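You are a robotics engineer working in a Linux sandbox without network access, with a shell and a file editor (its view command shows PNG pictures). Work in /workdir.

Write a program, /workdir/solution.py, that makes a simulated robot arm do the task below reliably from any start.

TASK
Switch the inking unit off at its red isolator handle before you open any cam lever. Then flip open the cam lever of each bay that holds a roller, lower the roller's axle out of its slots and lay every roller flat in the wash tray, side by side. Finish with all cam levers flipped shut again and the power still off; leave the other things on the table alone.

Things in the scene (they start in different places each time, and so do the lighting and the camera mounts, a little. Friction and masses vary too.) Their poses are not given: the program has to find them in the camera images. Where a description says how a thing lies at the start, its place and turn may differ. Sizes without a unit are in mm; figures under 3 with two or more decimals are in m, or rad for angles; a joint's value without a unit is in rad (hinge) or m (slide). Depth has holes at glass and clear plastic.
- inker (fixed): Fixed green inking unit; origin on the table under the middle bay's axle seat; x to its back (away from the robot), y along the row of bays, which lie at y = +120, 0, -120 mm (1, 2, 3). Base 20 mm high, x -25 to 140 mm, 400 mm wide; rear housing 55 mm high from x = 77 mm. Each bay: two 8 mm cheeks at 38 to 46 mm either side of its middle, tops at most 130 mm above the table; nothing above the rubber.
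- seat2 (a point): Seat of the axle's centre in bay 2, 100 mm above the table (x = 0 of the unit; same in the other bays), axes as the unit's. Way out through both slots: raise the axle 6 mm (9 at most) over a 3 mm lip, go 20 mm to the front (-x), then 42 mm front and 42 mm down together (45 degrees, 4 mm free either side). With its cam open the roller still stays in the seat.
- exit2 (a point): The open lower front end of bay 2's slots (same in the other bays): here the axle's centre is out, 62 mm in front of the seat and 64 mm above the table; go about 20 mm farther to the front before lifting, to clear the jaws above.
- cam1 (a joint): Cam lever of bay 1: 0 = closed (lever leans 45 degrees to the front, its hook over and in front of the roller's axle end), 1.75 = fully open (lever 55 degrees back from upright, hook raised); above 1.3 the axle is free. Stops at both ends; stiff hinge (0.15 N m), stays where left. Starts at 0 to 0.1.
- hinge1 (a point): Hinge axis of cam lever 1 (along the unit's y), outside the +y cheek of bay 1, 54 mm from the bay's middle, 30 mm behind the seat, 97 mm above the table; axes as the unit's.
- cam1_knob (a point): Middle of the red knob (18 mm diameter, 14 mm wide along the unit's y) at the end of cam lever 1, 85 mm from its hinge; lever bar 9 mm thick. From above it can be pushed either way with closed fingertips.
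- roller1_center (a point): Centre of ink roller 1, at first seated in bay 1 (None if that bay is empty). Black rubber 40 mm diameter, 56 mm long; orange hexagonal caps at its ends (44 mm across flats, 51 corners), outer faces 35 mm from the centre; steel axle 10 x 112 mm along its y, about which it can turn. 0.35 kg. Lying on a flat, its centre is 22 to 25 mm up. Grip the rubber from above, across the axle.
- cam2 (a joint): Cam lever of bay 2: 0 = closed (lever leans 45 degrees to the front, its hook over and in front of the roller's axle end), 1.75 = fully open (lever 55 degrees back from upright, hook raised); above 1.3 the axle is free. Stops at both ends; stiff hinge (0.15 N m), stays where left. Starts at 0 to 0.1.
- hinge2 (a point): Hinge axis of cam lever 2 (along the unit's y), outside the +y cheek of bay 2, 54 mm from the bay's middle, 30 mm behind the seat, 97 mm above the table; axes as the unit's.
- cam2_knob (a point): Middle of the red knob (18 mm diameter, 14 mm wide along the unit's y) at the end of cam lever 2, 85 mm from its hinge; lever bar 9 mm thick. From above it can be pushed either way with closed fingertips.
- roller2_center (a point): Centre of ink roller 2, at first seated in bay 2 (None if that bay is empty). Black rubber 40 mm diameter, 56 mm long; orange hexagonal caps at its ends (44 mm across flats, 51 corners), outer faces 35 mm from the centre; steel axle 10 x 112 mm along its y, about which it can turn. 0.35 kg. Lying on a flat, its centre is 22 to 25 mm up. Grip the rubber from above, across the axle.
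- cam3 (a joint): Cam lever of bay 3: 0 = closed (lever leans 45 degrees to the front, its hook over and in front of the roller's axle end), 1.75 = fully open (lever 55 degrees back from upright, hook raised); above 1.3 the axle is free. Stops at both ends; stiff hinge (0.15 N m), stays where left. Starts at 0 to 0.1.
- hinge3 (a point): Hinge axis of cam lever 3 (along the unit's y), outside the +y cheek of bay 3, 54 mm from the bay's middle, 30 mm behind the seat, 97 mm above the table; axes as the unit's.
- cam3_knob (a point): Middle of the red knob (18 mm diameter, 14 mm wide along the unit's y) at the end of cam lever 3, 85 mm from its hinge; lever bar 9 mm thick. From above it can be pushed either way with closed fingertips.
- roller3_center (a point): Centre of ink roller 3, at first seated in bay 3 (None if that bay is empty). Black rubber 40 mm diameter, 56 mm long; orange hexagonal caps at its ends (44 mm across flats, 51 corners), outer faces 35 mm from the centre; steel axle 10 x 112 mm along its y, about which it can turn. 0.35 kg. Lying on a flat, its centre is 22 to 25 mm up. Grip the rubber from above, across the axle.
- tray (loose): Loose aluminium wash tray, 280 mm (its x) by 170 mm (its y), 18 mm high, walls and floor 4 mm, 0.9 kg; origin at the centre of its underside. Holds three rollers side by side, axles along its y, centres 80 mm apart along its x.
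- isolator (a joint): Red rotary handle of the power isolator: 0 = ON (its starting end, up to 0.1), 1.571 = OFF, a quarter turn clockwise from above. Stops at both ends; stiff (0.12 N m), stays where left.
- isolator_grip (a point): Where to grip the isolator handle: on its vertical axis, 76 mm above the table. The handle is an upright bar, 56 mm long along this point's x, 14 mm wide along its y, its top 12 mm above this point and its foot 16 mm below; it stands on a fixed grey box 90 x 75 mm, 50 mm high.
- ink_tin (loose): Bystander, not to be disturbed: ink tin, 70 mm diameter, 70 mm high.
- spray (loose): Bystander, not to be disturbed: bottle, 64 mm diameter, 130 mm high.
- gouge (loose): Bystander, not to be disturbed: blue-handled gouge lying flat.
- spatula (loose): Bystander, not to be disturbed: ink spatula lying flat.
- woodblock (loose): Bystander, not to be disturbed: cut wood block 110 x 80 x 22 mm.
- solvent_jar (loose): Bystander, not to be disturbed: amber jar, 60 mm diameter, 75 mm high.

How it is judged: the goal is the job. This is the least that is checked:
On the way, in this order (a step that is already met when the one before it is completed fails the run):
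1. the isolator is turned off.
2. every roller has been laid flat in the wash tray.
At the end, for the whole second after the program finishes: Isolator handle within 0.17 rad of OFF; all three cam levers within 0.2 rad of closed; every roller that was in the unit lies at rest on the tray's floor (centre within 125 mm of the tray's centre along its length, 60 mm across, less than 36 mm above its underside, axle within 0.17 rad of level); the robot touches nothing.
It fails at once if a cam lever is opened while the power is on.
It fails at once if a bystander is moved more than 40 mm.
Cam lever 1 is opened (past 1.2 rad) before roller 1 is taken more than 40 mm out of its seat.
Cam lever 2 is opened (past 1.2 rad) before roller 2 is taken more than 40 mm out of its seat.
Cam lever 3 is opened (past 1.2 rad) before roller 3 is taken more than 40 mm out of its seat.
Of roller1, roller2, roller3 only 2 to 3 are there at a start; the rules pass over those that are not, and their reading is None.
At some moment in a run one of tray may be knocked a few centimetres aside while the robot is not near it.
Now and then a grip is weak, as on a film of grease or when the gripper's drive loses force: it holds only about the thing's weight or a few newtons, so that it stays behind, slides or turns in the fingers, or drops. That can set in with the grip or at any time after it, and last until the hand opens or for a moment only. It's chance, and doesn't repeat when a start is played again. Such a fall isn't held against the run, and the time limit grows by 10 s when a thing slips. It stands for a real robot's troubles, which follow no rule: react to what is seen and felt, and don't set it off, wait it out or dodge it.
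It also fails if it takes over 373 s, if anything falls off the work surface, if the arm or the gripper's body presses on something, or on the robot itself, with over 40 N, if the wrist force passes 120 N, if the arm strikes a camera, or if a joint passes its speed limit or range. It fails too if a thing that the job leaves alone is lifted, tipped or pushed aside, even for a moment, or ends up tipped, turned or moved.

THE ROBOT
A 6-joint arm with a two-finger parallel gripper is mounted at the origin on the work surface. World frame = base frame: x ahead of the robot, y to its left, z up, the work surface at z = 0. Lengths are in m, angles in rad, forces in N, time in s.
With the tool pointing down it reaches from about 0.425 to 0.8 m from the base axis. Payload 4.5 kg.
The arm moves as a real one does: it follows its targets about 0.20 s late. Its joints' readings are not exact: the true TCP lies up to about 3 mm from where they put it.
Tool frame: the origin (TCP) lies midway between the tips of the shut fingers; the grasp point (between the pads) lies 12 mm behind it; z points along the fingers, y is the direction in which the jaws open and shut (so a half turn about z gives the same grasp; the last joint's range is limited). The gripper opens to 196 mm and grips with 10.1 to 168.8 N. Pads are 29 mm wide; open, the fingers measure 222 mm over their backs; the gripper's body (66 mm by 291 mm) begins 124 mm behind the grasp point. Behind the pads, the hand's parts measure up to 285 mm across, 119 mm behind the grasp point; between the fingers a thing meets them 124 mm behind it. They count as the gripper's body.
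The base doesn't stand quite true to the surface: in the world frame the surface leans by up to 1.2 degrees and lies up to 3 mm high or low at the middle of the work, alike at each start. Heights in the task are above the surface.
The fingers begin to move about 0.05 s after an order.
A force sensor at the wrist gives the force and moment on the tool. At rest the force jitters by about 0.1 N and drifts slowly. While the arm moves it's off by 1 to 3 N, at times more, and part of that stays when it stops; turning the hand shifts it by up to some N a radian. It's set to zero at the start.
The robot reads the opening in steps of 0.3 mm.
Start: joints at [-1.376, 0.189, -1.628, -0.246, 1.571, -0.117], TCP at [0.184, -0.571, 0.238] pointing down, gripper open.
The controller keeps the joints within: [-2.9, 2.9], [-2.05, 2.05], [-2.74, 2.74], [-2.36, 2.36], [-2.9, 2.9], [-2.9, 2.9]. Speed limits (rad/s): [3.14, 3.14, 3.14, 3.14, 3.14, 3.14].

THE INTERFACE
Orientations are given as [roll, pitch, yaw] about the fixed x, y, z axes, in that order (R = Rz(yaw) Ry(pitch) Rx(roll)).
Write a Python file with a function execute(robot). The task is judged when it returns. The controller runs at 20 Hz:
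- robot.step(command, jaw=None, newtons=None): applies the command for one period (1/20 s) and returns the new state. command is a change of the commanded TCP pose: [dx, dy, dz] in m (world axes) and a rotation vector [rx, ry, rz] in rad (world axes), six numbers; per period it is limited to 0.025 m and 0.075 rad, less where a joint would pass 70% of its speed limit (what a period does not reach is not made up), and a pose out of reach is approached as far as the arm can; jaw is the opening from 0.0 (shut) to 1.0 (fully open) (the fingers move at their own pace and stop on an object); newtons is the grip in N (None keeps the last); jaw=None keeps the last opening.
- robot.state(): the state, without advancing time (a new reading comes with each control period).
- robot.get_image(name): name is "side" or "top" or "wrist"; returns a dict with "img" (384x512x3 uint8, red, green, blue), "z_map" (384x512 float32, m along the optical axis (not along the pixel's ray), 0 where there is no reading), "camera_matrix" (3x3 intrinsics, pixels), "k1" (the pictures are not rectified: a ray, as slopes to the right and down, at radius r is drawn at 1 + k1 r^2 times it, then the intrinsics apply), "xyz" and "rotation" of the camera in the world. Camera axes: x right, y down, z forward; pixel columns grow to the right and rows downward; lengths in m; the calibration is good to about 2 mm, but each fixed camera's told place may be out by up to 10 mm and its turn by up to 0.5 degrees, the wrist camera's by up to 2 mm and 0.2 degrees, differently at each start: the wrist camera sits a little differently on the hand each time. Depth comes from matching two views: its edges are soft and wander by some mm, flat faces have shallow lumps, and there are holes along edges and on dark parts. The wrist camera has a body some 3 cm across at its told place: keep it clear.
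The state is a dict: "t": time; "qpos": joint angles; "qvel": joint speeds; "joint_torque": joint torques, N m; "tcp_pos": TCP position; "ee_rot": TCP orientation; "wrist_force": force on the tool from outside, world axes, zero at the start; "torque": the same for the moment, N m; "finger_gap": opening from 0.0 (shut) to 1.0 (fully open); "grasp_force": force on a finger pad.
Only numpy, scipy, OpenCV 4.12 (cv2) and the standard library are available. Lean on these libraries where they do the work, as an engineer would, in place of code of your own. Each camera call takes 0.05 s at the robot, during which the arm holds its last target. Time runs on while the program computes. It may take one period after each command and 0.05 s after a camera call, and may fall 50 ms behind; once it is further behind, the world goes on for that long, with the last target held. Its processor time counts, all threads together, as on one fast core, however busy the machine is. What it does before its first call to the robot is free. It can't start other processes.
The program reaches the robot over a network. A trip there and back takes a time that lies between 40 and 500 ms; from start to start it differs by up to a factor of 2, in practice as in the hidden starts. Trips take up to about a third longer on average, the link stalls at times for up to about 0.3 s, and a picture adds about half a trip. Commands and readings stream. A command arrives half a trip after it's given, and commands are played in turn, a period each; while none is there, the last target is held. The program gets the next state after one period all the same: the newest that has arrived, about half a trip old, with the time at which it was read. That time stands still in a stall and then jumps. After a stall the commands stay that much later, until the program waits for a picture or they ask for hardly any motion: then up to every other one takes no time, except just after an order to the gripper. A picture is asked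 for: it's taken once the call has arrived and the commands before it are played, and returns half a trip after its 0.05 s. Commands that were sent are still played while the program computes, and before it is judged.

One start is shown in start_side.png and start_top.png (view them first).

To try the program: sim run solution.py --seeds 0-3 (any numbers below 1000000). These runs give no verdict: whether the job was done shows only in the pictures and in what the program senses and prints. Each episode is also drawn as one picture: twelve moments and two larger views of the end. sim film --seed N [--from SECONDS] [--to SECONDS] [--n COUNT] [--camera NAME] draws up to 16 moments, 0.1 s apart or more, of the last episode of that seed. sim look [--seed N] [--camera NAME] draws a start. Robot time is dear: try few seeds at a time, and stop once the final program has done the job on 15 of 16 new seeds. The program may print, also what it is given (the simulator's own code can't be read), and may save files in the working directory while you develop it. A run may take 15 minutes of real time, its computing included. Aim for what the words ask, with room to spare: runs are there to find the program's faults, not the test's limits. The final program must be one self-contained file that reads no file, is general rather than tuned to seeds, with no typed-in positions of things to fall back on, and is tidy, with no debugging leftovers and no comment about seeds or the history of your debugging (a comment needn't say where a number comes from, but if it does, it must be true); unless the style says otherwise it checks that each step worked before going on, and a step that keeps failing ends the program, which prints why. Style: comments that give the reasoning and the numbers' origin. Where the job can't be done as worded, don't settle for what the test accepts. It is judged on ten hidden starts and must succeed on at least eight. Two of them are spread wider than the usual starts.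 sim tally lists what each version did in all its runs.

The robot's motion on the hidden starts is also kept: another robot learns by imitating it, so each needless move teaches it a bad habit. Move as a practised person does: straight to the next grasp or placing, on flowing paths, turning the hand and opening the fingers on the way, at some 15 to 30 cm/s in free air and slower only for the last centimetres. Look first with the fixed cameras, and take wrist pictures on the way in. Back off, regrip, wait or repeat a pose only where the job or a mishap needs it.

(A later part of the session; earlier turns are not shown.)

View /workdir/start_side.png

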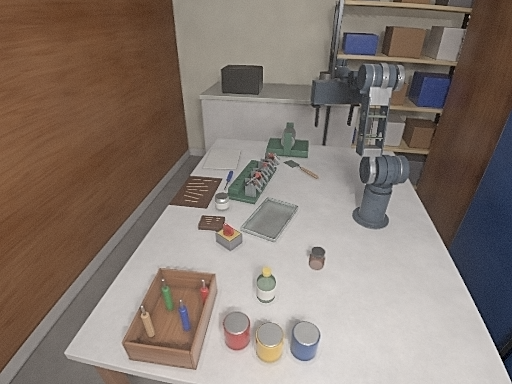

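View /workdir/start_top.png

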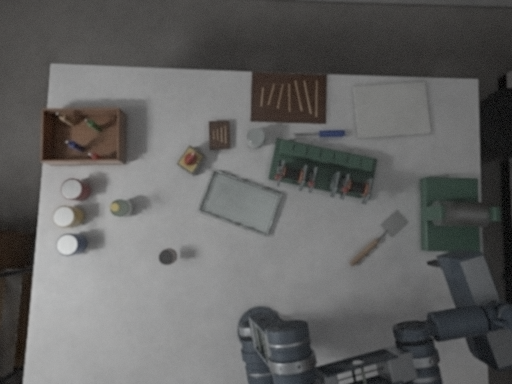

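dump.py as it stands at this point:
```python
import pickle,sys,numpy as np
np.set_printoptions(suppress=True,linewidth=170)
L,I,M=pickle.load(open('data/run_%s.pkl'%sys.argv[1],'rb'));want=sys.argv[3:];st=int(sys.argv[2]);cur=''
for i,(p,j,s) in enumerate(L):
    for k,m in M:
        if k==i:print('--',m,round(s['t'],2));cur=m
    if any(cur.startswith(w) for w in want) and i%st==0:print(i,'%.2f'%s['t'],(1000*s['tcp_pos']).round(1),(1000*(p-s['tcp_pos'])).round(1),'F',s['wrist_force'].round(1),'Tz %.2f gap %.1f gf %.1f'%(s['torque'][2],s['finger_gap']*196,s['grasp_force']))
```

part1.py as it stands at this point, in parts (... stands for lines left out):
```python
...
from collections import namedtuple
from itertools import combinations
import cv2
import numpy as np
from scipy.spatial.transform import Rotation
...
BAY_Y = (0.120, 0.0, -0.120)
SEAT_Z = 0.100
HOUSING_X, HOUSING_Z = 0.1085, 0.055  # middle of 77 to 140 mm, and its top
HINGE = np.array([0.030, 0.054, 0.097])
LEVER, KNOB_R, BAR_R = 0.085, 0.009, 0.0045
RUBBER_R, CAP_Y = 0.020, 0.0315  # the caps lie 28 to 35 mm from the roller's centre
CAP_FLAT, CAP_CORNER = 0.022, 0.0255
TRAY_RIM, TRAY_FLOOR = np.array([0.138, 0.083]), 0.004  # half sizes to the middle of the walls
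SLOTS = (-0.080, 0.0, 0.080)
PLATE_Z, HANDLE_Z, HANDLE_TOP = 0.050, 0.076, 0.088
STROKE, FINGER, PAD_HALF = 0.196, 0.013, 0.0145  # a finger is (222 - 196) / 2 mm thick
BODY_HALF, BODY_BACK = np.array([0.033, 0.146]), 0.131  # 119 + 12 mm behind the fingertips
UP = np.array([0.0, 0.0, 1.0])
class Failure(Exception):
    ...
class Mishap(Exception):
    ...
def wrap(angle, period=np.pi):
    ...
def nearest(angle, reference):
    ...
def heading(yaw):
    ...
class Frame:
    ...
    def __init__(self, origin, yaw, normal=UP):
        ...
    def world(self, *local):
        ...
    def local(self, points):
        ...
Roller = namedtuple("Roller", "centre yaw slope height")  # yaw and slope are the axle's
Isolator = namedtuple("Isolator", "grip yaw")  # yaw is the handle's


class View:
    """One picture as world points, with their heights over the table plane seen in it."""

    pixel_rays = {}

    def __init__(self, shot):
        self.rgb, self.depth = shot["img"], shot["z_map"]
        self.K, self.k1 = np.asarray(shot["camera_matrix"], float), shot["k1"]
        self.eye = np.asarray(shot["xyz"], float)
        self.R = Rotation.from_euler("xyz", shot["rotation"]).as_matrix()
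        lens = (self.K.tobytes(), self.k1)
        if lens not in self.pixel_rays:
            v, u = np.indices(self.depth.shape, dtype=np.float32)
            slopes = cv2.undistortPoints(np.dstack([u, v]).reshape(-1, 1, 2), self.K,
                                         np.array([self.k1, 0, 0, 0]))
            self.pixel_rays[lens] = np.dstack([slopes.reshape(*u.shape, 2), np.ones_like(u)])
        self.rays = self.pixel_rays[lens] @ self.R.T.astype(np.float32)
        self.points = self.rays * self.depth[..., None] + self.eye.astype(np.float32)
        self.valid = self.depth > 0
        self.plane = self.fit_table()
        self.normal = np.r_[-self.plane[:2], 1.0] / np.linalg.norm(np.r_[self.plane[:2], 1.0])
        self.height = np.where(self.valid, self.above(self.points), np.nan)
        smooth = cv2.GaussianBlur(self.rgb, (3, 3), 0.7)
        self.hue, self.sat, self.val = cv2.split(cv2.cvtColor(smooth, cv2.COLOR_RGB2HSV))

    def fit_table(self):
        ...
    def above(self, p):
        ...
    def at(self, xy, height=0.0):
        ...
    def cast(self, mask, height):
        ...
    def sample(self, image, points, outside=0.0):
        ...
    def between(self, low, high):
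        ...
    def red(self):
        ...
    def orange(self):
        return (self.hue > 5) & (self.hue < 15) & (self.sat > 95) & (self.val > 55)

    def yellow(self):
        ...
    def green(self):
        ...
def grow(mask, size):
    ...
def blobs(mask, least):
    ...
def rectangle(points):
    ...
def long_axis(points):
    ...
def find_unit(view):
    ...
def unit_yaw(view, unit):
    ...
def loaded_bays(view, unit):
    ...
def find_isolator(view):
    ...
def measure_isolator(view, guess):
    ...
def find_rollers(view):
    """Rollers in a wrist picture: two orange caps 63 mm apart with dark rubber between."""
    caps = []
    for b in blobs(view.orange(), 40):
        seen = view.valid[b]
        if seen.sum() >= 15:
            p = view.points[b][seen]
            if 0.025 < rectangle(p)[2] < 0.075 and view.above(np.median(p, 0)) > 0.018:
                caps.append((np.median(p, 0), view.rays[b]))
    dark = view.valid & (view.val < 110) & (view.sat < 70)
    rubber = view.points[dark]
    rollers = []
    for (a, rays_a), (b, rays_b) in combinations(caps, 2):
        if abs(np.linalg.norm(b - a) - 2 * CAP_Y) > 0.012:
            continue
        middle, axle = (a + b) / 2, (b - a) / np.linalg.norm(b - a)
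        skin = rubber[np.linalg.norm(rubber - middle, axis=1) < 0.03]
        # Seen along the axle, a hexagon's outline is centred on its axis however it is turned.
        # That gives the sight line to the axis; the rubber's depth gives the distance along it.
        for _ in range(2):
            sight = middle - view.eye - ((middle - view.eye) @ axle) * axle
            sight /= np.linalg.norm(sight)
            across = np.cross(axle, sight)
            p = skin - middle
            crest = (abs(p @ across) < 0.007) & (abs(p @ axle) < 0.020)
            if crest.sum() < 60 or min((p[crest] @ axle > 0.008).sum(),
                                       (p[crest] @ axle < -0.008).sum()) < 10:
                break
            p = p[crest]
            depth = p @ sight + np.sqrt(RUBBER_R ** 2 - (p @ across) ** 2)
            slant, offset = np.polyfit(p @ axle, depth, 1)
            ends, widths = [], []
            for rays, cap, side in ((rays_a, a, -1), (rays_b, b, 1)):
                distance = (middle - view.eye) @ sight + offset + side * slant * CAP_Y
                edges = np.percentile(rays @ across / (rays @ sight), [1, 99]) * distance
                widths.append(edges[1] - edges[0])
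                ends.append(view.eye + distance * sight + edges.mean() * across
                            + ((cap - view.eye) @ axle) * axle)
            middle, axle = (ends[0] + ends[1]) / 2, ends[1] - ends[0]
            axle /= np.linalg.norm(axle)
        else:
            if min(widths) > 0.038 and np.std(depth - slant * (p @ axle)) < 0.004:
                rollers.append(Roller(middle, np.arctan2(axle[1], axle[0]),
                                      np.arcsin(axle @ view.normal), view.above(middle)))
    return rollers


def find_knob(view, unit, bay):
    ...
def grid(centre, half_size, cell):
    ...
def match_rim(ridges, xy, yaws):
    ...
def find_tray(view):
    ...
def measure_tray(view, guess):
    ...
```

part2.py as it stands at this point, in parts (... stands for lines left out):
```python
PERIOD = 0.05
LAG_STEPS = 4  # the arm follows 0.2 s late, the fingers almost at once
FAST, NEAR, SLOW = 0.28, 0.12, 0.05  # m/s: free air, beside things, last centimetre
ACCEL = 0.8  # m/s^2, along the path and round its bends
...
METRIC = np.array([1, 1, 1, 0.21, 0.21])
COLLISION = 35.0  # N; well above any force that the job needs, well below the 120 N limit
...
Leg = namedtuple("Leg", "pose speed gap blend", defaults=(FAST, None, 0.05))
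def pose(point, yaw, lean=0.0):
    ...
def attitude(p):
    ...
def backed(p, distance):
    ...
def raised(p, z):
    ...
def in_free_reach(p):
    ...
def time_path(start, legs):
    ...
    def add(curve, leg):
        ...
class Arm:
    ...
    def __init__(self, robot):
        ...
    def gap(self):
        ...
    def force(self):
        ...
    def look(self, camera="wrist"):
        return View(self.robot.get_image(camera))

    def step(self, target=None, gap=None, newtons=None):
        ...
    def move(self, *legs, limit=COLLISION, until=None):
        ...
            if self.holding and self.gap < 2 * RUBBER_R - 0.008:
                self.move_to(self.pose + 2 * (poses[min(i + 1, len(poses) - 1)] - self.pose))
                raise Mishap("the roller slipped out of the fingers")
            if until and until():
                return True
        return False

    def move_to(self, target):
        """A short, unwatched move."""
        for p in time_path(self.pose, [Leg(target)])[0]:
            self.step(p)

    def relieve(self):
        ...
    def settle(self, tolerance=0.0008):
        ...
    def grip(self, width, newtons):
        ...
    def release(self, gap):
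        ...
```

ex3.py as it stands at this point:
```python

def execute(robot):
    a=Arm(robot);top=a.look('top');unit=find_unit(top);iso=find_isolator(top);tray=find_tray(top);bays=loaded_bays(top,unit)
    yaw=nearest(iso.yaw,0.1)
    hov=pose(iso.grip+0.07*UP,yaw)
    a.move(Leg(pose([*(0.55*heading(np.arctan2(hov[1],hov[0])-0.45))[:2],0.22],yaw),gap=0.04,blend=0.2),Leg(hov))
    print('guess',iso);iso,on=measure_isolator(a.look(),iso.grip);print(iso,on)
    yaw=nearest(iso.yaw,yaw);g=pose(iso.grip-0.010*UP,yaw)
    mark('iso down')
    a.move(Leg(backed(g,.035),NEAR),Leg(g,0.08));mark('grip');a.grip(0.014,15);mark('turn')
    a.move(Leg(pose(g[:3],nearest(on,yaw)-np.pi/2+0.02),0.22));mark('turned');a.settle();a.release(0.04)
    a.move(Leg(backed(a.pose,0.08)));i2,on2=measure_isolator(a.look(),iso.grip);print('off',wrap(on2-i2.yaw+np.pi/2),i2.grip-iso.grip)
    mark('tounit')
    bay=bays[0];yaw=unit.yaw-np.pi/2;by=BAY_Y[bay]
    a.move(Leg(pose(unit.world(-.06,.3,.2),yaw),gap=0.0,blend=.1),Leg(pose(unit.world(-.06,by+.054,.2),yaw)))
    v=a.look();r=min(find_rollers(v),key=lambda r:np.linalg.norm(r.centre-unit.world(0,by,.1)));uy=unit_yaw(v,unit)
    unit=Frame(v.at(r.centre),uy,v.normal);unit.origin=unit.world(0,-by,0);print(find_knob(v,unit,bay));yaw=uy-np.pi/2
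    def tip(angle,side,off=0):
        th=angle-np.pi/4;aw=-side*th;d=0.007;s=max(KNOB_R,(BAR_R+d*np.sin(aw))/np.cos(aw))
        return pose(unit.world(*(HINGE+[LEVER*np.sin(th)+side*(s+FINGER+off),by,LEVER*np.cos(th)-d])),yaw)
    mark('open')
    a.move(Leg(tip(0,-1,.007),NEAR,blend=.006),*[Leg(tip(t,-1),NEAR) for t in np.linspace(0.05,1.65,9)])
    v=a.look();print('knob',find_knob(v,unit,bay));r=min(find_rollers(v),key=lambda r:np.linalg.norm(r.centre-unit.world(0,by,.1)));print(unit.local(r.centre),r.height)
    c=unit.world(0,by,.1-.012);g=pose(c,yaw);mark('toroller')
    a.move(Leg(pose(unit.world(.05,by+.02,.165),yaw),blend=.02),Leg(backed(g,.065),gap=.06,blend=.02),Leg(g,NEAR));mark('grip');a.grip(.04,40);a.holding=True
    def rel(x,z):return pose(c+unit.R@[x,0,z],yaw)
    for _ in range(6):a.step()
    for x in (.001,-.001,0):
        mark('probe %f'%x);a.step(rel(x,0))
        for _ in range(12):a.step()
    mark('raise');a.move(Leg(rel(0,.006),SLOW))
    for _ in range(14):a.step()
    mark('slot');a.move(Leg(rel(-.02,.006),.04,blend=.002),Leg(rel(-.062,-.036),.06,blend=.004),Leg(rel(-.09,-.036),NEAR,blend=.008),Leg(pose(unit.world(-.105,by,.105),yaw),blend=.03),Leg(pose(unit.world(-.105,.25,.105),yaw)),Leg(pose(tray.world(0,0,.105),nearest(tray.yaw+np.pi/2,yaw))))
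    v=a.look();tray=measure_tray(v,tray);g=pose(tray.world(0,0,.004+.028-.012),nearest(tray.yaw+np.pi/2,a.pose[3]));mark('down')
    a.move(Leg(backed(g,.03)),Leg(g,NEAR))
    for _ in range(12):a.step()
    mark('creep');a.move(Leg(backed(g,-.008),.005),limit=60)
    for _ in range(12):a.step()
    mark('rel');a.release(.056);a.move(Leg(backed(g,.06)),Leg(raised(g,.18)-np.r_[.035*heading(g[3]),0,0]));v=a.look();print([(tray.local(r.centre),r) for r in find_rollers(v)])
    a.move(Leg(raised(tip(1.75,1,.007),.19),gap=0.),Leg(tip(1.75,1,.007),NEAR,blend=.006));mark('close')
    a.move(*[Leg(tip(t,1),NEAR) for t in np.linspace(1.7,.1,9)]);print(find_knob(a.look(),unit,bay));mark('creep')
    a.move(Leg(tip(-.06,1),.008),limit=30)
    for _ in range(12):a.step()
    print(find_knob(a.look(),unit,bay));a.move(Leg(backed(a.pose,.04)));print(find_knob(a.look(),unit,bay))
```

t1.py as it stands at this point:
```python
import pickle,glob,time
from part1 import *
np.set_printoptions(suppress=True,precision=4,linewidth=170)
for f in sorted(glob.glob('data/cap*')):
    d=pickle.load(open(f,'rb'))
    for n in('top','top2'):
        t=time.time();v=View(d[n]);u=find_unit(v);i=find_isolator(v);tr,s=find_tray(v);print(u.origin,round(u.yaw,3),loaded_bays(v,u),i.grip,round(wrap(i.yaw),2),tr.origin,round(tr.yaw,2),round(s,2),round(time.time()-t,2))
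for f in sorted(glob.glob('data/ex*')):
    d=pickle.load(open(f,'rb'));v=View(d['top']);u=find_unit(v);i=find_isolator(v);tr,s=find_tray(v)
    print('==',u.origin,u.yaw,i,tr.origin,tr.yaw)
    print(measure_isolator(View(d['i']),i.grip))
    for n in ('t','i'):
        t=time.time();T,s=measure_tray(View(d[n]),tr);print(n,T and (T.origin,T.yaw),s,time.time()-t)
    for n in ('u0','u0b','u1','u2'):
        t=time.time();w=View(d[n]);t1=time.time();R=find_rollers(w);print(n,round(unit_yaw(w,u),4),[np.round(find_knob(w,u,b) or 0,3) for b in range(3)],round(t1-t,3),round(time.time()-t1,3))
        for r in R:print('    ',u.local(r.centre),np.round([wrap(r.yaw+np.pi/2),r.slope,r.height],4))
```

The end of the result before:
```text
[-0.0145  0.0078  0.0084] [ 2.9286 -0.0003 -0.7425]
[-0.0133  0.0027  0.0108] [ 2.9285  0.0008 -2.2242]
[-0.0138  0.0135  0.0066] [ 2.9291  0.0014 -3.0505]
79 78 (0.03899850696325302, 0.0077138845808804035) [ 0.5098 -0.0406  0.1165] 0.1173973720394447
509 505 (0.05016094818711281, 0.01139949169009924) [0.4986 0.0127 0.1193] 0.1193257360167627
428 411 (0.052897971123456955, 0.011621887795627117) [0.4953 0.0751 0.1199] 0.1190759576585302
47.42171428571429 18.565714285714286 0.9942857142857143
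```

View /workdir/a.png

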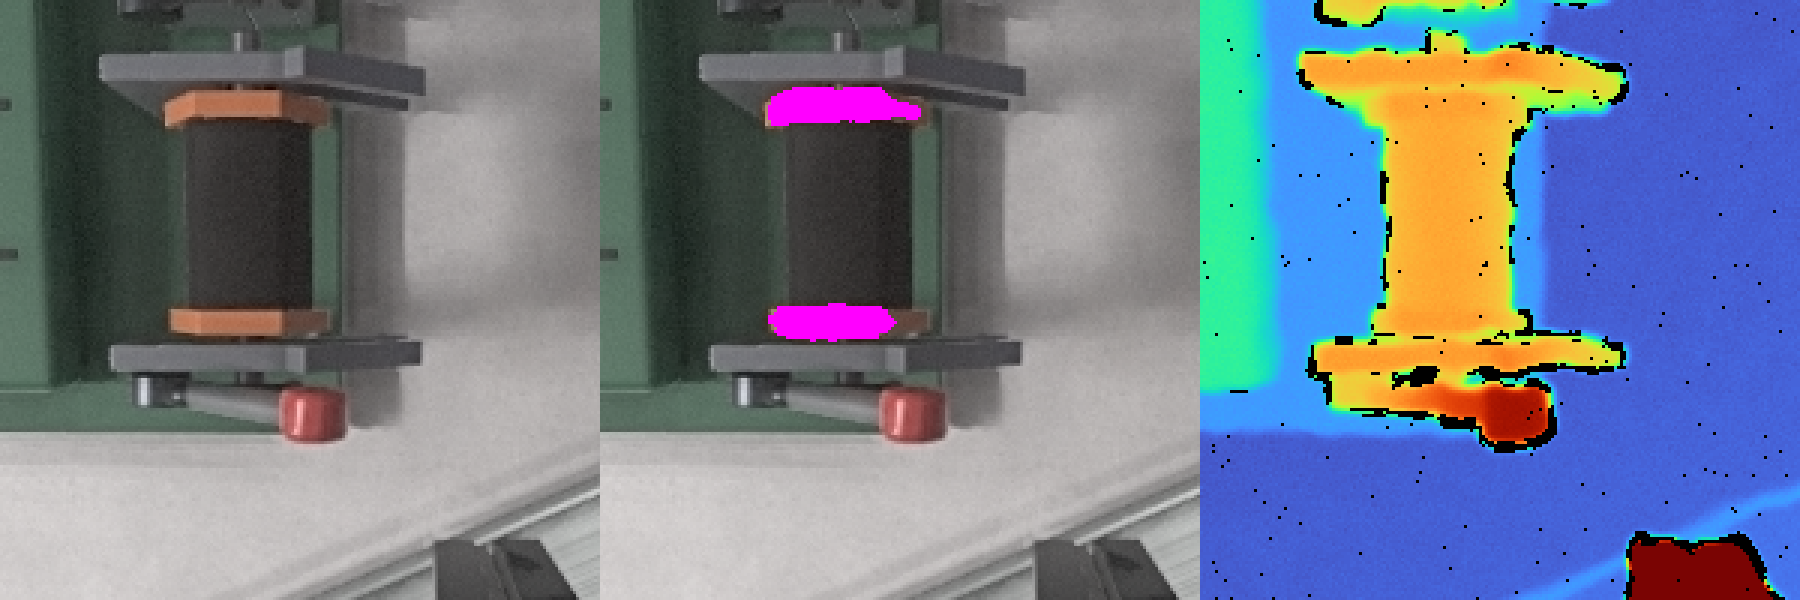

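```bash
cd /workdir; python - <<'E'
s=open('part1.py').read()
s=s.replace("(self.hue > 5) & (self.hue < 15) & (self.sat > 95) & (self.val > 55)","(self.hue > 4) & (self.hue < 19) & (self.sat > 60) & (self.val > 30)")
s=s.replace('''    for b in blobs(view.orange(), 40):
''','''    orange = view.orange()
    for b in blobs(orange & grow(orange & (view.height > 0.030), 7), 40):  # not the flat woodwork
''').replace(" < 0.075 and view.above(np.median(p, 0)) > 0.018:"," < 0.085:")
open('part1.py','w').write(s)
s=open('part2.py').read()
s=s.replace('''    def move_to(''','''    def twist(self, yaw):
        """Turn a gripped handle, letting the hand drift to wherever the handle's axis holds it."""
        for target in time_path(self.pose, [Leg(pose(self.pose[:3], yaw), 0.21)])[0]:
            target[:2] = self.pose[:2] + 0.3 * (self.state["tcp_pos"][:2] - self.pose[:2])
            self.step(target)

    def move_to(''')
open('part2.py','w').write(s)
s=open('ex3.py').read()
s=s.replace("hov=pose(iso.grip+0.07*UP,yaw)","hov=pose(iso.grip+0.06*UP-.025*heading(yaw),yaw)").replace("a.move(Leg(pose(g[:3],nearest(on,yaw)-np.pi/2+0.02),0.22));mark('turned');a.settle();","a.twist(nearest(on,yaw)-np.pi/2-0.03);mark('turned');[a.step() for _ in range(4)];")
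s=s.replace("a.move(Leg(backed(a.pose,0.08)));","a.move(Leg(backed(a.pose,0.04)),Leg(backed(a.pose,0.08)-np.r_[.025*heading(a.pose[3]),0,0]));")
open('ex3.py','w').write(s)
s=open('t1.py').read().replace("tr,s=find_tray(v)","tr=find_tray(v);s=0").replace("T,s=","T=");open('t1.py','w').write(s)
E
python t1.py | grep -E '^(u|    |==)' | cut -c1-110; cat part1.py part2.py ex3.py harness.py > dev.py; sim run dev.py --seeds 0-2
```

```text
== [ 0.4936 -0.0588 -0.0022] 0.09168693297392111 Isolator(grip=array([0.415 , 0.5124, 0.0853]), yaw=np.float64
u0 0.0829 [np.int64(0), array([ 0.177, -0.014]), array([ 0.139, -0.015])] 0.008 0.027
     [ 0.0131 -0.0146  0.1011] [0.0813 0.0061 0.0985]
u0b 0.086 [np.int64(0), array([ 0.175, -0.014]), array([ 0.132, -0.014])] 0.01 0.028
     [ 0.0128 -0.0147  0.1009] [ 0.0779 -0.0059  0.0983]
     [0.0141 0.1051 0.1003] [0.0919 0.0149 0.0988]
u1 0.0889 [array([ 0.183, -0.015]), array([ 0.155, -0.016]), np.int64(0)] 0.011 0.02
     [0.0118 0.1046 0.1004] [0.0774 0.0062 0.0996]
u2 0.0892 [np.int64(0), array([ 0.193, -0.014]), array([ 0.143, -0.015])] 0.011 0.028
     [ 0.0121 -0.134   0.1013] [0.0864 0.0171 0.0984]
     [ 0.0132 -0.0149  0.101 ] [ 0.0826 -0.0023  0.0989]
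== [ 0.5061 -0.1876  0.0082] -0.06399672028213199 Isolator(grip=array([0.5246, 0.399 , 0.0913]), yaw=np.float6
u0 -0.0749 [np.int64(0), array([-0.069,  0.005]), array([-0.073,  0.005])] 0.01 0.025
     [-0.003   0.0047  0.0893] [-0.0785 -0.0068  0.0984]
     [-0.0012  0.1235  0.0894] [-0.0511 -0.0083  0.0979]
u0b -0.0767 [np.int64(0), array([-0.073,  0.005]), array([-0.065,  0.004])] 0.01 0.026
     [-0.003   0.0048  0.0892] [-0.0719 -0.0069  0.0983]
     [-0.0019  0.1236  0.0895] [-0.0468 -0.0145  0.0979]
u1 -0.0734 [array([-0.029,  0.004]), array([-0.101,  0.004]), np.int64(0)] 0.01 0.022
     [-0.0043  0.124   0.0889] [-0.0761 -0.0011  0.0989]
u2 -0.0811 [np.int64(0), np.int64(0), array([-0.068,  0.004])] 0.01 0.017
     [-0.0025  0.0043  0.089 ] [-0.0779  0.0107  0.0989]
== [ 0.4856 -0.3027  0.0043] -0.19112345764818667 Isolator(grip=array([0.4095, 0.474 , 0.0909]), yaw=np.float6
u0 -0.1948 [np.int64(0), array([ 0.049, -0.001]), array([ 0.029, -0.002])] 0.007 0.019
     [ 0.0033 -0.0003  0.0905] [-0.2094  0.0072  0.0995]
u0b -0.1903 [np.int64(0), array([ 0.045, -0.   ]), array([ 0.029, -0.002])] 0.01 0.019
     [ 0.0032 -0.001   0.0904] [-0.2034 -0.0154  0.0994]
u1 -0.1994 [array([-0.028, -0.002]), array([ 0.021, -0.003]), np.int64(0)] 0.009 0.011
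u2 -0.1971 [np.int64(0), array([ 0.056, -0.003]), array([ 0.043, -0.001])] 0.008 0.021
     [ 0.0024 -0.1213  0.0903] [-0.2066 -0.0136  0.0995]
     [ 0.0035 -0.0006  0.0906] [-0.1985 -0.0115  0.0997]
== [ 0.4955 -0.2044 -0.0004] 0.29572686833455314 Isolator(grip=array([0.4199, 0.3989, 0.0797]), yaw=np.float64
u0 0.2736 [np.int64(0), array([0.055, 0.014]), array([0.048, 0.012])] 0.011 0.033
     [ 0.0024 -0.1073  0.0945] [ 0.2629 -0.0152  0.0994]
     [0.0056 0.014  0.0957] [ 0.2609 -0.0173  0.0995]
u0b 0.2697 [np.int64(0), array([0.068, 0.014]), array([0.056, 0.013])] 0.012 0.031
     [ 0.0025 -0.1069  0.0943] [0.2679 0.004  0.0991]
     [0.0055 0.014  0.0956] [ 0.2634 -0.0061  0.0994]
u1 0.2775 [array([0.131, 0.013]), array([0.053, 0.012]), np.int64(0)] 0.011 0.023
     [0.006  0.1333 0.0968] [0.2803 0.0018 0.1001]
u2 0.2739 [np.int64(0), np.int64(0), array([0.062, 0.013])] 0.012 0.027
     [ 0.0031 -0.1071  0.0946] [0.2633 0.0055 0.0996]
     [0.0061 0.0138 0.0958] [0.2789 0.0011 0.0996]
seed 0: ran (16.32 s, 0.1 s of it while the program computed)
  peaks (forces smoothed over 0.04 s; joint_speed as a share of its limit): {'wrist_N': 52.72, 'joint_speed': 0.32}
  printed:
    guess Isolator(grip=array([0.4095123 , 0.47401192, 0.09086781]), yaw=np.float64(-2.999392984824918))
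    Isolator(grip=array([0.39719513, 0.4750149 , 0.08207595]), yaw=np.float64(-3.073003352076362)) 0.09955049286478872
    off 0.0004372969564609974 [ 0.00301588  0.00491402 -0.00087642]
    (np.float64(0.09258313820517472), np.float64(0.001705194896437813))
    Traceback (most recent call last):
      File "/workdir/dev.py", line 611, in execute
        try:_ex(_R(robot))
            ~~~^^^^^^^^^^^
      File "/workdir/dev.py", line 572, in execute
        a.move(Leg(tip(0,-1,.007),NEAR,blend=.006),*[Leg(tip(t,-1),NEAR) for t in np.linspace(0.05,1.65,9)])
        ~~~~~~^^^^^^^^^^^^^^^^^^^^^^^^^^^^^^^^^^^^^^^^^^^^^^^^^^^^^^^^^^^^^^^^^^^^^^^^^^^^^^^^^^^^^^^^^^^^^^
      File "/workdir/dev.py", line 493, in move
        raise Mishap("the hand met something in its way")
    program.Mishap: the hand met something in its way
    
    key 40082
seed 1: ran (15.37 s, 0.07 s of it while the program computed)
  peaks (forces smoothed over 0.04 s; joint_speed as a share of its limit): {'wrist_N': 94.55, 'joint_speed': 0.32}
  printed:
    guess Isolator(grip=array([0.41504485, 0.51240019, 0.08528608]), yaw=np.float64(0.8262106070959606))
    Isolator(grip=array([0.41957587, 0.49800736, 0.08220019]), yaw=np.float64(0.7901596846530262)) 0.9037606935703387
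    off -0.0005403929559202325 [0.00140774 0.00552189 0.00022601]
    (np.float64(0.05239299715819423), np.float64(0.0013399870286433802))
    Traceback (most recent call last):
      File "/workdir/dev.py", line 611, in execute
        try:_ex(_R(robot))
            ~~~^^^^^^^^^^^
      File "/workdir/dev.py", line 572, in execute
        a.move(Leg(tip(0,-1,.007),NEAR,blend=.006),*[Leg(tip(t,-1),NEAR) for t in np.linspace(0.05,1.65,9)])
        ~~~~~~^^^^^^^^^^^^^^^^^^^^^^^^^^^^^^^^^^^^^^^^^^^^^^^^^^^^^^^^^^^^^^^^^^^^^^^^^^^^^^^^^^^^^^^^^^^^^^
      File "/workdir/dev.py", line 493, in move
        raise Mishap("the hand met something in its way")
    program.Mishap: the hand met something in its way
    
    key 37859
seed 2: ran (15.79 s, 0.05 s of it while the program computed)
  peaks (forces smoothed over 0.04 s; joint_speed as a share of its limit): {'wrist_N': 70.46, 'joint_speed': 0.31}
  printed:
    guess Isolator(grip=array([0.52460355, 0.39896259, 0.09134463]), yaw=np.float64(-2.6424831261769346))
    Isolator(grip=array([0.51341242, 0.39776391, 0.08099833]), yaw=np.float64(-2.545940033949605)) 0.6069222950460985
    off -0.0024173359365629032 [ 0.00015116  0.00539482 -0.00058913]
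    (np.float64(0.07204252868531191), np.float64(0.0006642424175459238))
    Traceback (most recent call last):
      File "/workdir/dev.py", line 611, in execute
        try:_ex(_R(robot))
            ~~~^^^^^^^^^^^
      File "/workdir/dev.py", line 572, in execute
        a.move(Leg(tip(0,-1,.007),NEAR,blend=.006),*[Leg(tip(t,-1),NEAR) for t in np.linspace(0.05,1.65,9)])
        ~~~~~~^^^^^^^^^^^^^^^^^^^^^^^^^^^^^^^^^^^^^^^^^^^^^^^^^^^^^^^^^^^^^^^^^^^^^^^^^^^^^^^^^^^^^^^^^^^^^^
      File "/workdir/dev.py", line 493, in move
        raise Mishap("the hand met something in its way")
    program.Mishap: the hand met something in its way
    
    key 39364
seed 0 drawn, picture: /workdir/pics/film_19_0.png
seed 1 drawn, picture: /workdir/pics/film_19_1.png
seed 2 drawn, picture: /workdir/pics/film_19_2.png
3 run
```

```bash
cd /workdir; python dump.py 37859 1 open;python dump.py 39364 2 turn open; sim film --seed 1 --from 12.8 --to 15 --n 12 --camera wrist
```

```text
-- iso down 5.37
-- grip 6.31
-- turn 6.87
-- turned 8.61
-- tounit 9.92
-- open 12.18
222 12.18 [420.2 110.1 202.6] [ 0.4 -5.3 -2. ] F [-0.6 -0.7  0.2] Tz -0.00 gap 0.6 gf 0.0
223 12.23 [420.3 108.1 202.5] [ 1.1 -4.  -4.4] F [-0.4 -0.1  0.2] Tz -0.01 gap 0.6 gf 0.0
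224 12.28 [420.3 107.  202.4] [ 2.4 -4.2 -8.7] F [-0.2 -0.4 -0.2] Tz -0.00 gap 0.6 gf 0.0
225 12.33 [420.3 106.3 202.3] [  4.   -5.1 -14.1] F [ 0.1 -0.6  0.4] Tz -0.00 gap 0.6 gf 0.0
226 12.38 [420.1 105.8 201.9] [  5.8  -6.2 -19.2] F [-0.2 -0.2 -0.2] Tz -0.00 gap 0.6 gf 0.0
227 12.43 [420.4 105.2 201.3] [  7.2  -7.3 -24. ] F [-0.7 -0.3  1.1] Tz -0.00 gap 0.6 gf 0.0
228 12.48 [421.1 104.6 199.9] [  8.   -8.2 -28.1] F [-1.2  0.4  1.7] Tz -0.01 gap 0.6 gf 0.0
229 12.53 [422.  103.8 197.7] [  8.8  -9.1 -31.4] F [-1.   0.2  2. ] Tz -0.00 gap 0.6 gf 0.0
230 12.58 [423.2 102.5 193.4] [  9.2  -9.4 -32.6] F [0.  0.6 0.8] Tz -0.00 gap 0.6 gf 0.0
231 12.62 [424.  101.6 190.5] [  9.8  -9.9 -34.3] F [0.1 0.  0.9] Tz -0.00 gap 0.6 gf 0.0
232 12.68 [425.5 100.1 185.2] [ 10.1  -9.1 -31.4] F [-0.5  0.3  1.8] Tz -0.00 gap 0.6 gf 0.0
233 12.73 [427.1  98.4 179.7] [ 11.3  -7.6 -26.5] F [-0.7 -0.9  1.4] Tz -0.00 gap 0.6 gf 0.0
234 12.78 [428.4  97.2 175.5] [ 14.3  -6.  -21.2] F [-0.6 -0.6  1.2] Tz -0.01 gap 0.6 gf 0.0
235 12.83 [430.1  95.5 169.6] [ 17.8  -3.9 -12.7] F [-0.  -0.1 -0. ] Tz -0.00 gap 0.6 gf 0.0
236 12.88 [431.5  94.1 165. ] [21.2 -2.2 -4.7] F [ 0.  -0.6 -0.6] Tz -0.00 gap 0.6 gf 0.0
237 12.93 [433.2  93.  161.3] [24.5 -0.7  2.3] F [ 0.1 -0.2 -0.4] Tz -0.00 gap 0.6 gf 0.0
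238 12.97 [435.   92.4 159.1] [27.9  0.4  7.4] F [ 0.4 -0.2  0.6] Tz -0.00 gap 0.6 gf 0.0
239 13.03 [437.9  91.9 157.2] [30.3  1.3 11.8] F [-1.6 -0.3 -0.9] Tz -0.01 gap 0.6 gf 0.0
240 13.08 [441.5  91.7 157.3] [32.2  1.9 13.8] F [-1.8  0.7 -2.2] Tz -0.00 gap 0.6 gf 0.0
241 13.12 [445.3  91.8 158.6] [34.1  2.4 14.2] F [-24.   -0.5  22. ] Tz -0.06 gap 0.6 gf 12.7
242 13.18 [449.8  92.  161.5] [35.4  2.6 12.6] F [-72.8  -1.8  78.4] Tz -0.14 gap 0.6 gf 36.6
243 13.23 [457.2  92.5 166.6] [8.8 0.7 1.8] F [-10.8  -1.4  19.1] Tz -0.02 gap 0.6 gf 7.7
244 13.28 [462.   92.7 167.8] [-13.5  -0.8  -4.8] F [-6.6  0.6  7.3] Tz -0.01 gap 0.6 gf 3.5
245 13.32 [465.6  92.9 168.7] [-17.2  -1.   -5.7] F [-6.1  0.7  5.1] Tz -0.01 gap 0.6 gf 2.9
246 13.38 [470.5  93.2 170.2] [-22.1  -1.2  -7.2] F [-1.8  1.6  5.2] Tz 0.00 gap 0.6 gf 2.2
247 13.43 [472.7  93.3 171.1] [-24.3  -1.4  -8.1] F [2.  1.1 3.9] Tz 0.00 gap 0.6 gf 1.1
248 13.47 [469.7  93.1 170. ] [-21.3  -1.2  -7. ] F [ 1.5 -1.   1.5] Tz -0.00 gap 0.6 gf 0.0
249 13.53 [463.   92.8 167.4] [-14.6  -0.9  -4.4] F [-1.5  0.1 -1. ] Tz 0.01 gap 0.6 gf 0.0
250 13.58 [458.1  92.6 165.8] [-9.7 -0.7 -2.7] F [-2.6 -0.5 -0.8] Tz 0.00 gap 0.6 gf 0.0
251 13.63 [454.7  92.4 164.8] [-6.3 -0.5 -1.8] F [-1.1 -0.5 -0.7] Tz -0.00 gap 0.6 gf 0.0
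252 13.68 [452.8  92.3 164.3] [-4.4 -0.4 -1.3] F [-0.8 -0.5 -0.2] Tz 0.01 gap 0.6 gf 0.0
253 13.72 [451.3  92.2 164. ] [-2.9 -0.3 -1. ] F [-0.6 -0.3 -0.4] Tz -0.00 gap 0.6 gf 0.0
254 13.78 [450.2  92.1 163.8] [-1.8 -0.2 -0.8] F [-0.5 -0.3  0.1] Tz 0.00 gap 0.6 gf 0.0
255 13.82 [449.7  92.  163.7] [-1.3 -0.1 -0.7] F [ 0.  -0.2 -0.6] Tz 0.00 gap 0.6 gf 0.0
256 13.88 [449.2  92.  163.6] [-0.8 -0.1 -0.6] F [-0.  -0.3  0. ] Tz 0.00 gap 0.6 gf 0.0
257 13.93 [449.   91.9 163.5] [-0.6 -0.  -0.5] F [-0.3  0.1 -0.1] Tz -0.00 gap 0.6 gf 0.0
-- iso down 5.05
-- grip 6.05
-- turn 6.69
122 6.74 [513.5 397.8  72. ] [-0.1 -0.  -1. ] F [-5.5 -2.2  7.1] Tz -0.07 gap 14.2 gf 14.9
124 6.85 [513.5 397.8  72. ] [-0. -0. -1.] F [-5.7 -2.5  7.5] Tz -0.06 gap 14.2 gf 14.9
126 6.95 [513.5 397.8  72. ] [-0. -0. -1.] F [-5.8 -2.4  7.4] Tz -0.05 gap 14.2 gf 14.9
128 7.04 [513.5 397.9  72. ] [-0. -0. -1.] F [-5.5 -1.7  7.7] Tz 0.14 gap 13.9 gf 15.0
130 7.14 [513.5 397.9  72. ] [ 0.  -0.1 -1. ] F [-4.6 -1.5  8.9] Tz 0.15 gap 13.9 gf 15.0
132 7.24 [513.4 398.1  72. ] [ 0.1 -0.2 -1. ] F [-5.8 -0.6  9.1] Tz 0.15 gap 13.9 gf 15.0
134 7.35 [513.2 398.4  72. ] [ 0.2 -0.3 -1. ] F [-7.1  1.1  8.2] Tz 0.16 gap 13.9 gf 15.0
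136 7.44 [513.1 398.6  72. ] [ 0.2 -0.4 -1. ] F [-5.4  1.3  8.2] Tz 0.16 gap 13.9 gf 15.0
138 7.55 [513. 399.  72.] [ 0.2 -0.5 -1. ] F [-3.   3.8  7. ] Tz 0.16 gap 13.9 gf 15.0
140 7.64 [512.9 399.3  72. ] [ 0.2 -0.5 -1. ] F [-2.   5.   5.5] Tz 0.16 gap 13.9 gf 15.0
142 7.74 [512.8 399.6  72. ] [ 0.2 -0.5 -1. ] F [-0.7  6.7  2.5] Tz 0.17 gap 13.9 gf 15.0
144 7.85 [512.7 400.   72. ] [ 0.1 -0.6 -1. ] F [0.6 7.2 0.7] Tz 0.17 gap 13.9 gf 15.0
146 7.94 [512.7 400.3  72. ] [ 0.  -0.5 -1. ] F [ 3.   9.8 -1.4] Tz 0.18 gap 13.9 gf 15.0
148 8.04 [512.8 400.6  72. ] [-0.  -0.5 -1. ] F [ 5.8 12.  -3.1] Tz 0.18 gap 13.9 gf 15.0
150 8.15 [512.8 401.   72.1] [-0.1 -0.6 -1. ] F [ 9.1 11.3 -5.2] Tz 0.19 gap 13.9 gf 15.0
152 8.25 [512.9 401.3  72.1] [-0.1 -0.6 -1.1] F [11.2 13.1 -7.7] Tz 0.19 gap 13.9 gf 15.0
154 8.35 [513.1 401.6  72.1] [-0.2 -0.6 -1.1] F [12.9 13.5 -9.2] Tz 0.20 gap 13.9 gf 15.0
156 8.45 [513.2 401.9  72.1] [-0.2 -0.5 -1.1] F [ 15.3  12.1 -11.2] Tz 0.20 gap 13.9 gf 15.0
158 8.55 [513.4 402.2  72.1] [-0.3 -0.5 -1.1] F [ 16.3  14.1 -12.5] Tz 0.20 gap 13.9 gf 15.0
-- turned 8.6
160 8.65 [513.6 402.5  72.1] [-0.5 -0.8 -1.1] F [ 16.9  13.4 -12.9] Tz 0.20 gap 13.9 gf 15.0
162 8.74 [513.8 402.6  72.1] [-0.7 -0.9 -1.1] F [ 17.5  13.4 -13.4] Tz 0.20 gap 13.9 gf 15.0
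164 8.85 [514.  402.8  72.1] [-0.9 -1.1 -1.1] F [ 15.3  11.9 -11.1] Tz 0.19 gap 13.9 gf 15.0
166 8.93 [514.  402.8  72.1] [-0.9 -1.1 -0.2] F [ 14.9  11.6 -11. ] Tz 0.37 gap 13.9 gf 15.0
168 9.05 [513.6 402.   71.4] [-0.4 -0.3  7.6] F [ 0.1 -0.7 -0.5] Tz -0.01 gap 21.7 gf 0.0
170 9.15 [513.3 401.7  71.2] [-0.2  0.1 22.1] F [ 0.3 -0.2 -0. ] Tz -0.00 gap 37.0 gf 0.0
172 9.25 [512.6 401.2  71. ] [-1.5  3.6 42.7] F [ 0.2  0.3 -1.3] Tz 0.00 gap 39.6 gf 0.0
174 9.35 [512.2 401.   74.8] [-6.3 11.8 57.3] F [ 0.7  0.3 -1. ] Tz -0.00 gap 39.9 gf 0.0
176 9.45 [512.5 401.4  85.1] [-10.7  17.7  59.1] F [ 1.1 -0.  -1.1] Tz 0.00 gap 39.9 gf 0.0
178 9.55 [511.8 403.5 100.6] [-12.   18.8  49.6] F [ 1.9 -0.9 -1.7] Tz -0.00 gap 39.9 gf 0.0
-- tounit 9.97
-- open 12.36
222 12.40 [458.7 -10.  211.3] [-0.6 -2.4 -4.6] F [-0.2 -0.3  0.4] Tz 0.00 gap 0.6 gf 0.0
224 12.51 [458.5 -11.6 211.2] [ -0.9  -0.1 -15.3] F [ 0.1 -0.8  0. ] Tz 0.00 gap 0.6 gf 0.0
226 12.61 [458.1 -12.2 210.7] [ -1.    1.1 -26.7] F [-0.1 -0.7  0. ] Tz 0.00 gap 0.6 gf 0.0
228 12.71 [458.2 -12.3 208.5] [ -1.7   1.9 -36.4] F [ 0.1 -0.6  2.2] Tz 0.01 gap 0.6 gf 0.0
230 12.80 [458.1 -12.3 202.3] [ -2.1   2.5 -42. ] F [0.2 0.7 1.3] Tz 0.01 gap 0.6 gf 0.0
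232 12.91 [457.5 -12.1 192. ] [ -0.9   2.7 -39. ] F [-0.6  0.3  0.1] Tz 0.00 gap 0.6 gf 0.0
234 13.01 [457.1 -11.6 181.2] [  5.7   1.7 -28. ] F [ 0.   0.2 -0. ] Tz 0.01 gap 0.6 gf 0.0
236 13.11 [456.5 -11.1 170. ] [ 16.3   0.3 -11. ] F [ 0.7  0.1 -0.5] Tz 0.01 gap 0.6 gf 0.0
238 13.21 [456.6 -10.6 160.9] [26.3 -1.1  4.3] F [-0.8 -0.6 -1.7] Tz 0.00 gap 0.6 gf 0.0
240 13.31 [459.7 -10.4 156.5] [34.2 -2.2 13.3] F [-1.1  0.8 -1.5] Tz 0.00 gap 0.6 gf 0.0
242 13.41 [466.9 -10.8 157.8] [38.4 -2.8 15.1] F [-0.9 -0.1 -1.1] Tz 0.01 gap 0.6 gf 0.0
244 13.49 [474.3 -11.5 162.1] [17.8 -1.2  6. ] F [-53.2   6.   57.6] Tz -0.08 gap 0.6 gf 26.8
246 13.60 [486.2 -12.4 168. ] [-16.4   1.3  -6.6] F [-7.1 -0.8  5.8] Tz -0.00 gap 0.6 gf 3.1
248 13.71 [496.8 -13.2 170.9] [-27.    2.2  -9.5] F [-0.5 -0.3  4.2] Tz 0.01 gap 0.6 gf 1.9
250 13.80 [495.2 -12.9 170. ] [-25.4   1.9  -8.6] F [ 2.7 -1.2  1.4] Tz 0.00 gap 0.6 gf 0.0
252 13.91 [482.  -11.6 165. ] [-12.2   0.5  -3.6] F [-1.6  0.2 -0.1] Tz 0.00 gap 0.6 gf 0.0
254 14.00 [475.5 -11.  163. ] [-5.7  0.  -1.6] F [-1.5 -0.6 -0.2] Tz 0.01 gap 0.6 gf 0.0
256 14.11 [472.1 -11.  162.3] [-2.3 -0.1 -0.9] F [ 0.3 -0.3  0.1] Tz -0.00 gap 0.6 gf 0.0
258 14.21 [470.8 -11.  162. ] [-1.  -0.  -0.6] F [-0.4 -0.3  0. ] Tz 0.00 gap 0.6 gf 0.0
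260 14.31 [470.3 -11.1 161.9] [-0.5  0.  -0.5] F [ 0.2 -0.1 -0.2] Tz 0.00 gap 0.6 gf 0.0
picture: /workdir/pics/part_0_1.png
```

```bash
cd /workdir; python - <<'E'
s=open('part1.py').read()
s=s.replace("def __init__(self, shot):","def __init__(self, shot, camera='wrist'):").replace("'wrist'",'"wrist"')
s=s.replace('''        lens = (self.K.tobytes(), self.k1)
        if lens not in''','''        if camera == "wrist":
            self.eye = self.eye + self.R @ WRIST_BIAS
        if camera not in''').replace("[lens]","[camera]")
s=s.replace('''UP = np''','''# Hand-eye correction, in camera axes. Measured: one fixed point, seen before and after a quarter
# turn of the hand, appears 3.9 mm too far along the tool's -x.
WRIST_BIAS = np.array([0.0, -0.0038, -0.0008])

UP = np''',1)
open('part1.py','w').write(s)
s=open('part2.py').read().replace("get_image(camera))","get_image(camera), camera)");open('part2.py','w').write(s)
s=open('ex3.py').read()
s=s.replace("d=0.007;","d=np.interp(aw,[-1,-.6,0,.9],[.02,.015,.007,.007]);")
s=s.replace("Leg(tip(0,-1,.007),NEAR,blend=.006),*[Leg(tip(t,-1),NEAR) for t in np.linspace(0.05,1.65,9)]","Leg(tip(0,-1,.012),NEAR,blend=.008),*[Leg(tip(t,-1),.1) for t in np.linspace(0.0,1.65,9)]")
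s=s.replace("tip(1.75,1,.007)","tip(1.75,1,.012)").replace("Leg(tip(t,1),NEAR)","Leg(tip(t,1),.1)")
open('ex3.py','w').write(s)
E
cat part1.py part2.py ex3.py harness.py > dev.py; sim run dev.py --seeds 1-2;  python dump.py 37859 2 open grip probe raise slot creep close rel
```

```text
seed 1: ran (15.42 s)
  peaks (forces smoothed over 0.04 s; joint_speed as a share of its limit): {'wrist_N': 52.77, 'joint_speed': 0.32}
  printed:
    guess Isolator(grip=array([0.41504485, 0.51240019, 0.08528608]), yaw=np.float64(0.8262106070959606))
    Isolator(grip=array([0.42225304, 0.50085276, 0.08221013]), yaw=np.float64(0.7925650399678973)) 0.9076121571388114
    off -0.0074484857818704064 [0.00181162 0.00031447 0.00022098]
    (np.float64(0.05223181893183193), np.float64(0.0013597426194612572))
    Traceback (most recent call last):
      File "/workdir/dev.py", line 616, in execute
        try:_ex(_R(robot))
            ~~~^^^^^^^^^^^
      File "/workdir/dev.py", line 577, in execute
        a.move(Leg(tip(0,-1,.012),NEAR,blend=.008),*[Leg(tip(t,-1),.1) for t in np.linspace(0.0,1.65,9)])
        ~~~~~~^^^^^^^^^^^^^^^^^^^^^^^^^^^^^^^^^^^^^^^^^^^^^^^^^^^^^^^^^^^^^^^^^^^^^^^^^^^^^^^^^^^^^^^^^^^
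      File "/workdir/dev.py", line 498, in move
        raise Mishap("the hand met something in its way")
    program.Mishap: the hand met something in its way
    
    key 37859
seed 2: ran (38.07 s)
  peaks (forces smoothed over 0.04 s; joint_speed as a share of its limit): {'wrist_N': 31.22, 'joint_speed': 0.31}
  printed:
    guess Isolator(grip=array([0.52460355, 0.39896259, 0.09134463]), yaw=np.float64(-2.6424831261769346))
    Isolator(grip=array([0.51684338, 0.3996073 , 0.08099747]), yaw=np.float64(-2.5449699115150475)) 0.6054463045909494
    off 0.004506677753373545 [-0.00103325  0.00029847 -0.00060303]
    (np.float64(0.07553134690922714), np.float64(0.0007282960096459401))
    knob (np.float64(1.4310702846458963), np.float64(0.0029273839785479705))
    [0.00222563 0.12321725 0.09831017] 0.0975454691833235
    [(array([-0.00229361, -0.00304595,  0.02547943]), Roller(centre=array([0.5278354 , 0.19720099, 0.0277867 ]), yaw=np.float64(1.4854099942379946), slope=np.float64(-0.006354812158794065), height=np.float64(0.024813673226353382)))]
    (np.float64(0.2276699718593056), np.float64(0.0009985707962485713))
    (np.float64(-0.027619980684761125), np.float64(0.0008315086945359651))
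    (np.float64(-0.03384291817552043), np.float64(0.001487388646881388))
    key 39364
seed 1 drawn, picture: /workdir/pics/film_21_1.png
seed 2 drawn, picture: /workdir/pics/film_21_2.png
2 run
-- iso down 5.29
-- grip 6.24
116 6.29 [422.1 500.9  86.1] [  0.1  -0.  -13.9] F [ 0.3  2.4 -0.2] Tz 0.04 gap 39.9 gf 0.0
118 6.39 [422.1 500.7  79.1] [ 0.1  0.1 -6.9] F [-0.5  3.2 -0.9] Tz 0.05 gap 39.9 gf 0.0
120 6.49 [422.1 500.7  75.3] [ 0.1  0.2 -3. ] F [-0.1  2.4 -0.9] Tz 0.04 gap 39.9 gf 0.0
122 6.59 [422.3 500.8  73.8] [-0.   0.1 -1.6] F [-0.2  2.8 -0.2] Tz 0.03 gap 31.0 gf 0.0
124 6.68 [423.2 500.1  73.4] [-0.9  0.7 -1.2] F [ 2.  -5.4  2.4] Tz 0.07 gap 14.2 gf 8.6
126 6.79 [423.2 500.2  73.3] [-0.9  0.7 -1.1] F [-2.7 -3.8  7.5] Tz 0.15 gap 14.2 gf 15.0
-- turn 6.83
-- turned 8.58
-- tounit 9.88
-- open 12.13
224 12.19 [420.3 108.3 202.5] [ 0.6 -4.3 -4.4] F [-0.6 -0.3  0.4] Tz -0.00 gap 0.6 gf 0.0
226 12.28 [420.3 106.5 202.3] [  2.2  -5.6 -14.2] F [-0.1 -0.2  0.1] Tz -0.01 gap 0.6 gf 0.0
228 12.39 [420.2 105.2 201.2] [  4.2  -7.8 -24.2] F [-0.3 -0.1  0.8] Tz -0.01 gap 0.6 gf 0.0
230 12.48 [421.3 103.7 197.7] [  4.9  -9.7 -31.7] F [-1.1  0.4  1.6] Tz -0.00 gap 0.6 gf 0.0
232 12.59 [422.7 100.9 188.9] [  5.3 -10.3 -34. ] F [0.3 0.9 0.6] Tz 0.00 gap 0.6 gf 0.0
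234 12.68 [424.1  98.2 180. ] [  5.9 -10.6 -34.9] F [-0.7 -0.1  1.1] Tz -0.00 gap 0.6 gf 0.0
236 12.78 [425.8  95.  169.9] [  9.8  -8.  -28.2] F [-0.6 -0.6  0.9] Tz -0.01 gap 0.6 gf 0.0
238 12.89 [427.7  91.5 158.5] [ 17.   -3.8 -14.2] F [ 0.2 -0.4 -0.2] Tz 0.00 gap 0.6 gf 0.0
240 12.98 [429.9  89.2 150.6] [21.9 -0.9  0.4] F [-0.6 -1.4 -0.4] Tz -0.01 gap 0.6 gf 0.0
242 13.09 [435.   88.  145.6] [24.3  0.9 11.7] F [-1.   0.9 -1.6] Tz -0.00 gap 0.6 gf 0.0
244 13.19 [442.3  87.8 146.7] [25.1  1.6 16. ] F [-0.5  0.3 -0.2] Tz -0.01 gap 0.6 gf 0.0
246 13.29 [449.8  88.2 151.7] [26.2  2.  15.7] F [-40.9   0.   43. ] Tz 0.10 gap 0.6 gf 20.7
248 13.39 [458.8  88.9 158.3] [-10.4  -0.8  -5.1] F [-14.1   2.8  15.7] Tz 0.06 gap 0.6 gf 6.8
250 13.48 [465.2  89.3 161.8] [-16.8  -1.2  -8.7] F [-3.6  1.7  5.2] Tz 0.05 gap 0.6 gf 2.4
252 13.59 [463.2  89.  160.8] [-14.8  -0.9  -7.6] F [ 0.3 -0.9  0.4] Tz -0.00 gap 0.6 gf 0.0
254 13.68 [455.6  88.6 156.5] [-7.2 -0.5 -3.4] F [-0.5 -0.9 -1.2] Tz -0.01 gap 0.6 gf 0.0
256 13.79 [451.1  88.4 154.5] [-2.7 -0.3 -1.3] F [-0.4 -0.4 -0.4] Tz 0.00 gap 0.6 gf 0.0
258 13.89 [449.6  88.3 153.9] [-1.2 -0.2 -0.8] F [-0.2 -0.4 -0.3] Tz -0.00 gap 0.6 gf 0.0
260 13.99 [449.   88.2 153.7] [-0.5 -0.1 -0.6] F [-0. -0. -0.] Tz -0.01 gap 0.6 gf 0.0
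```

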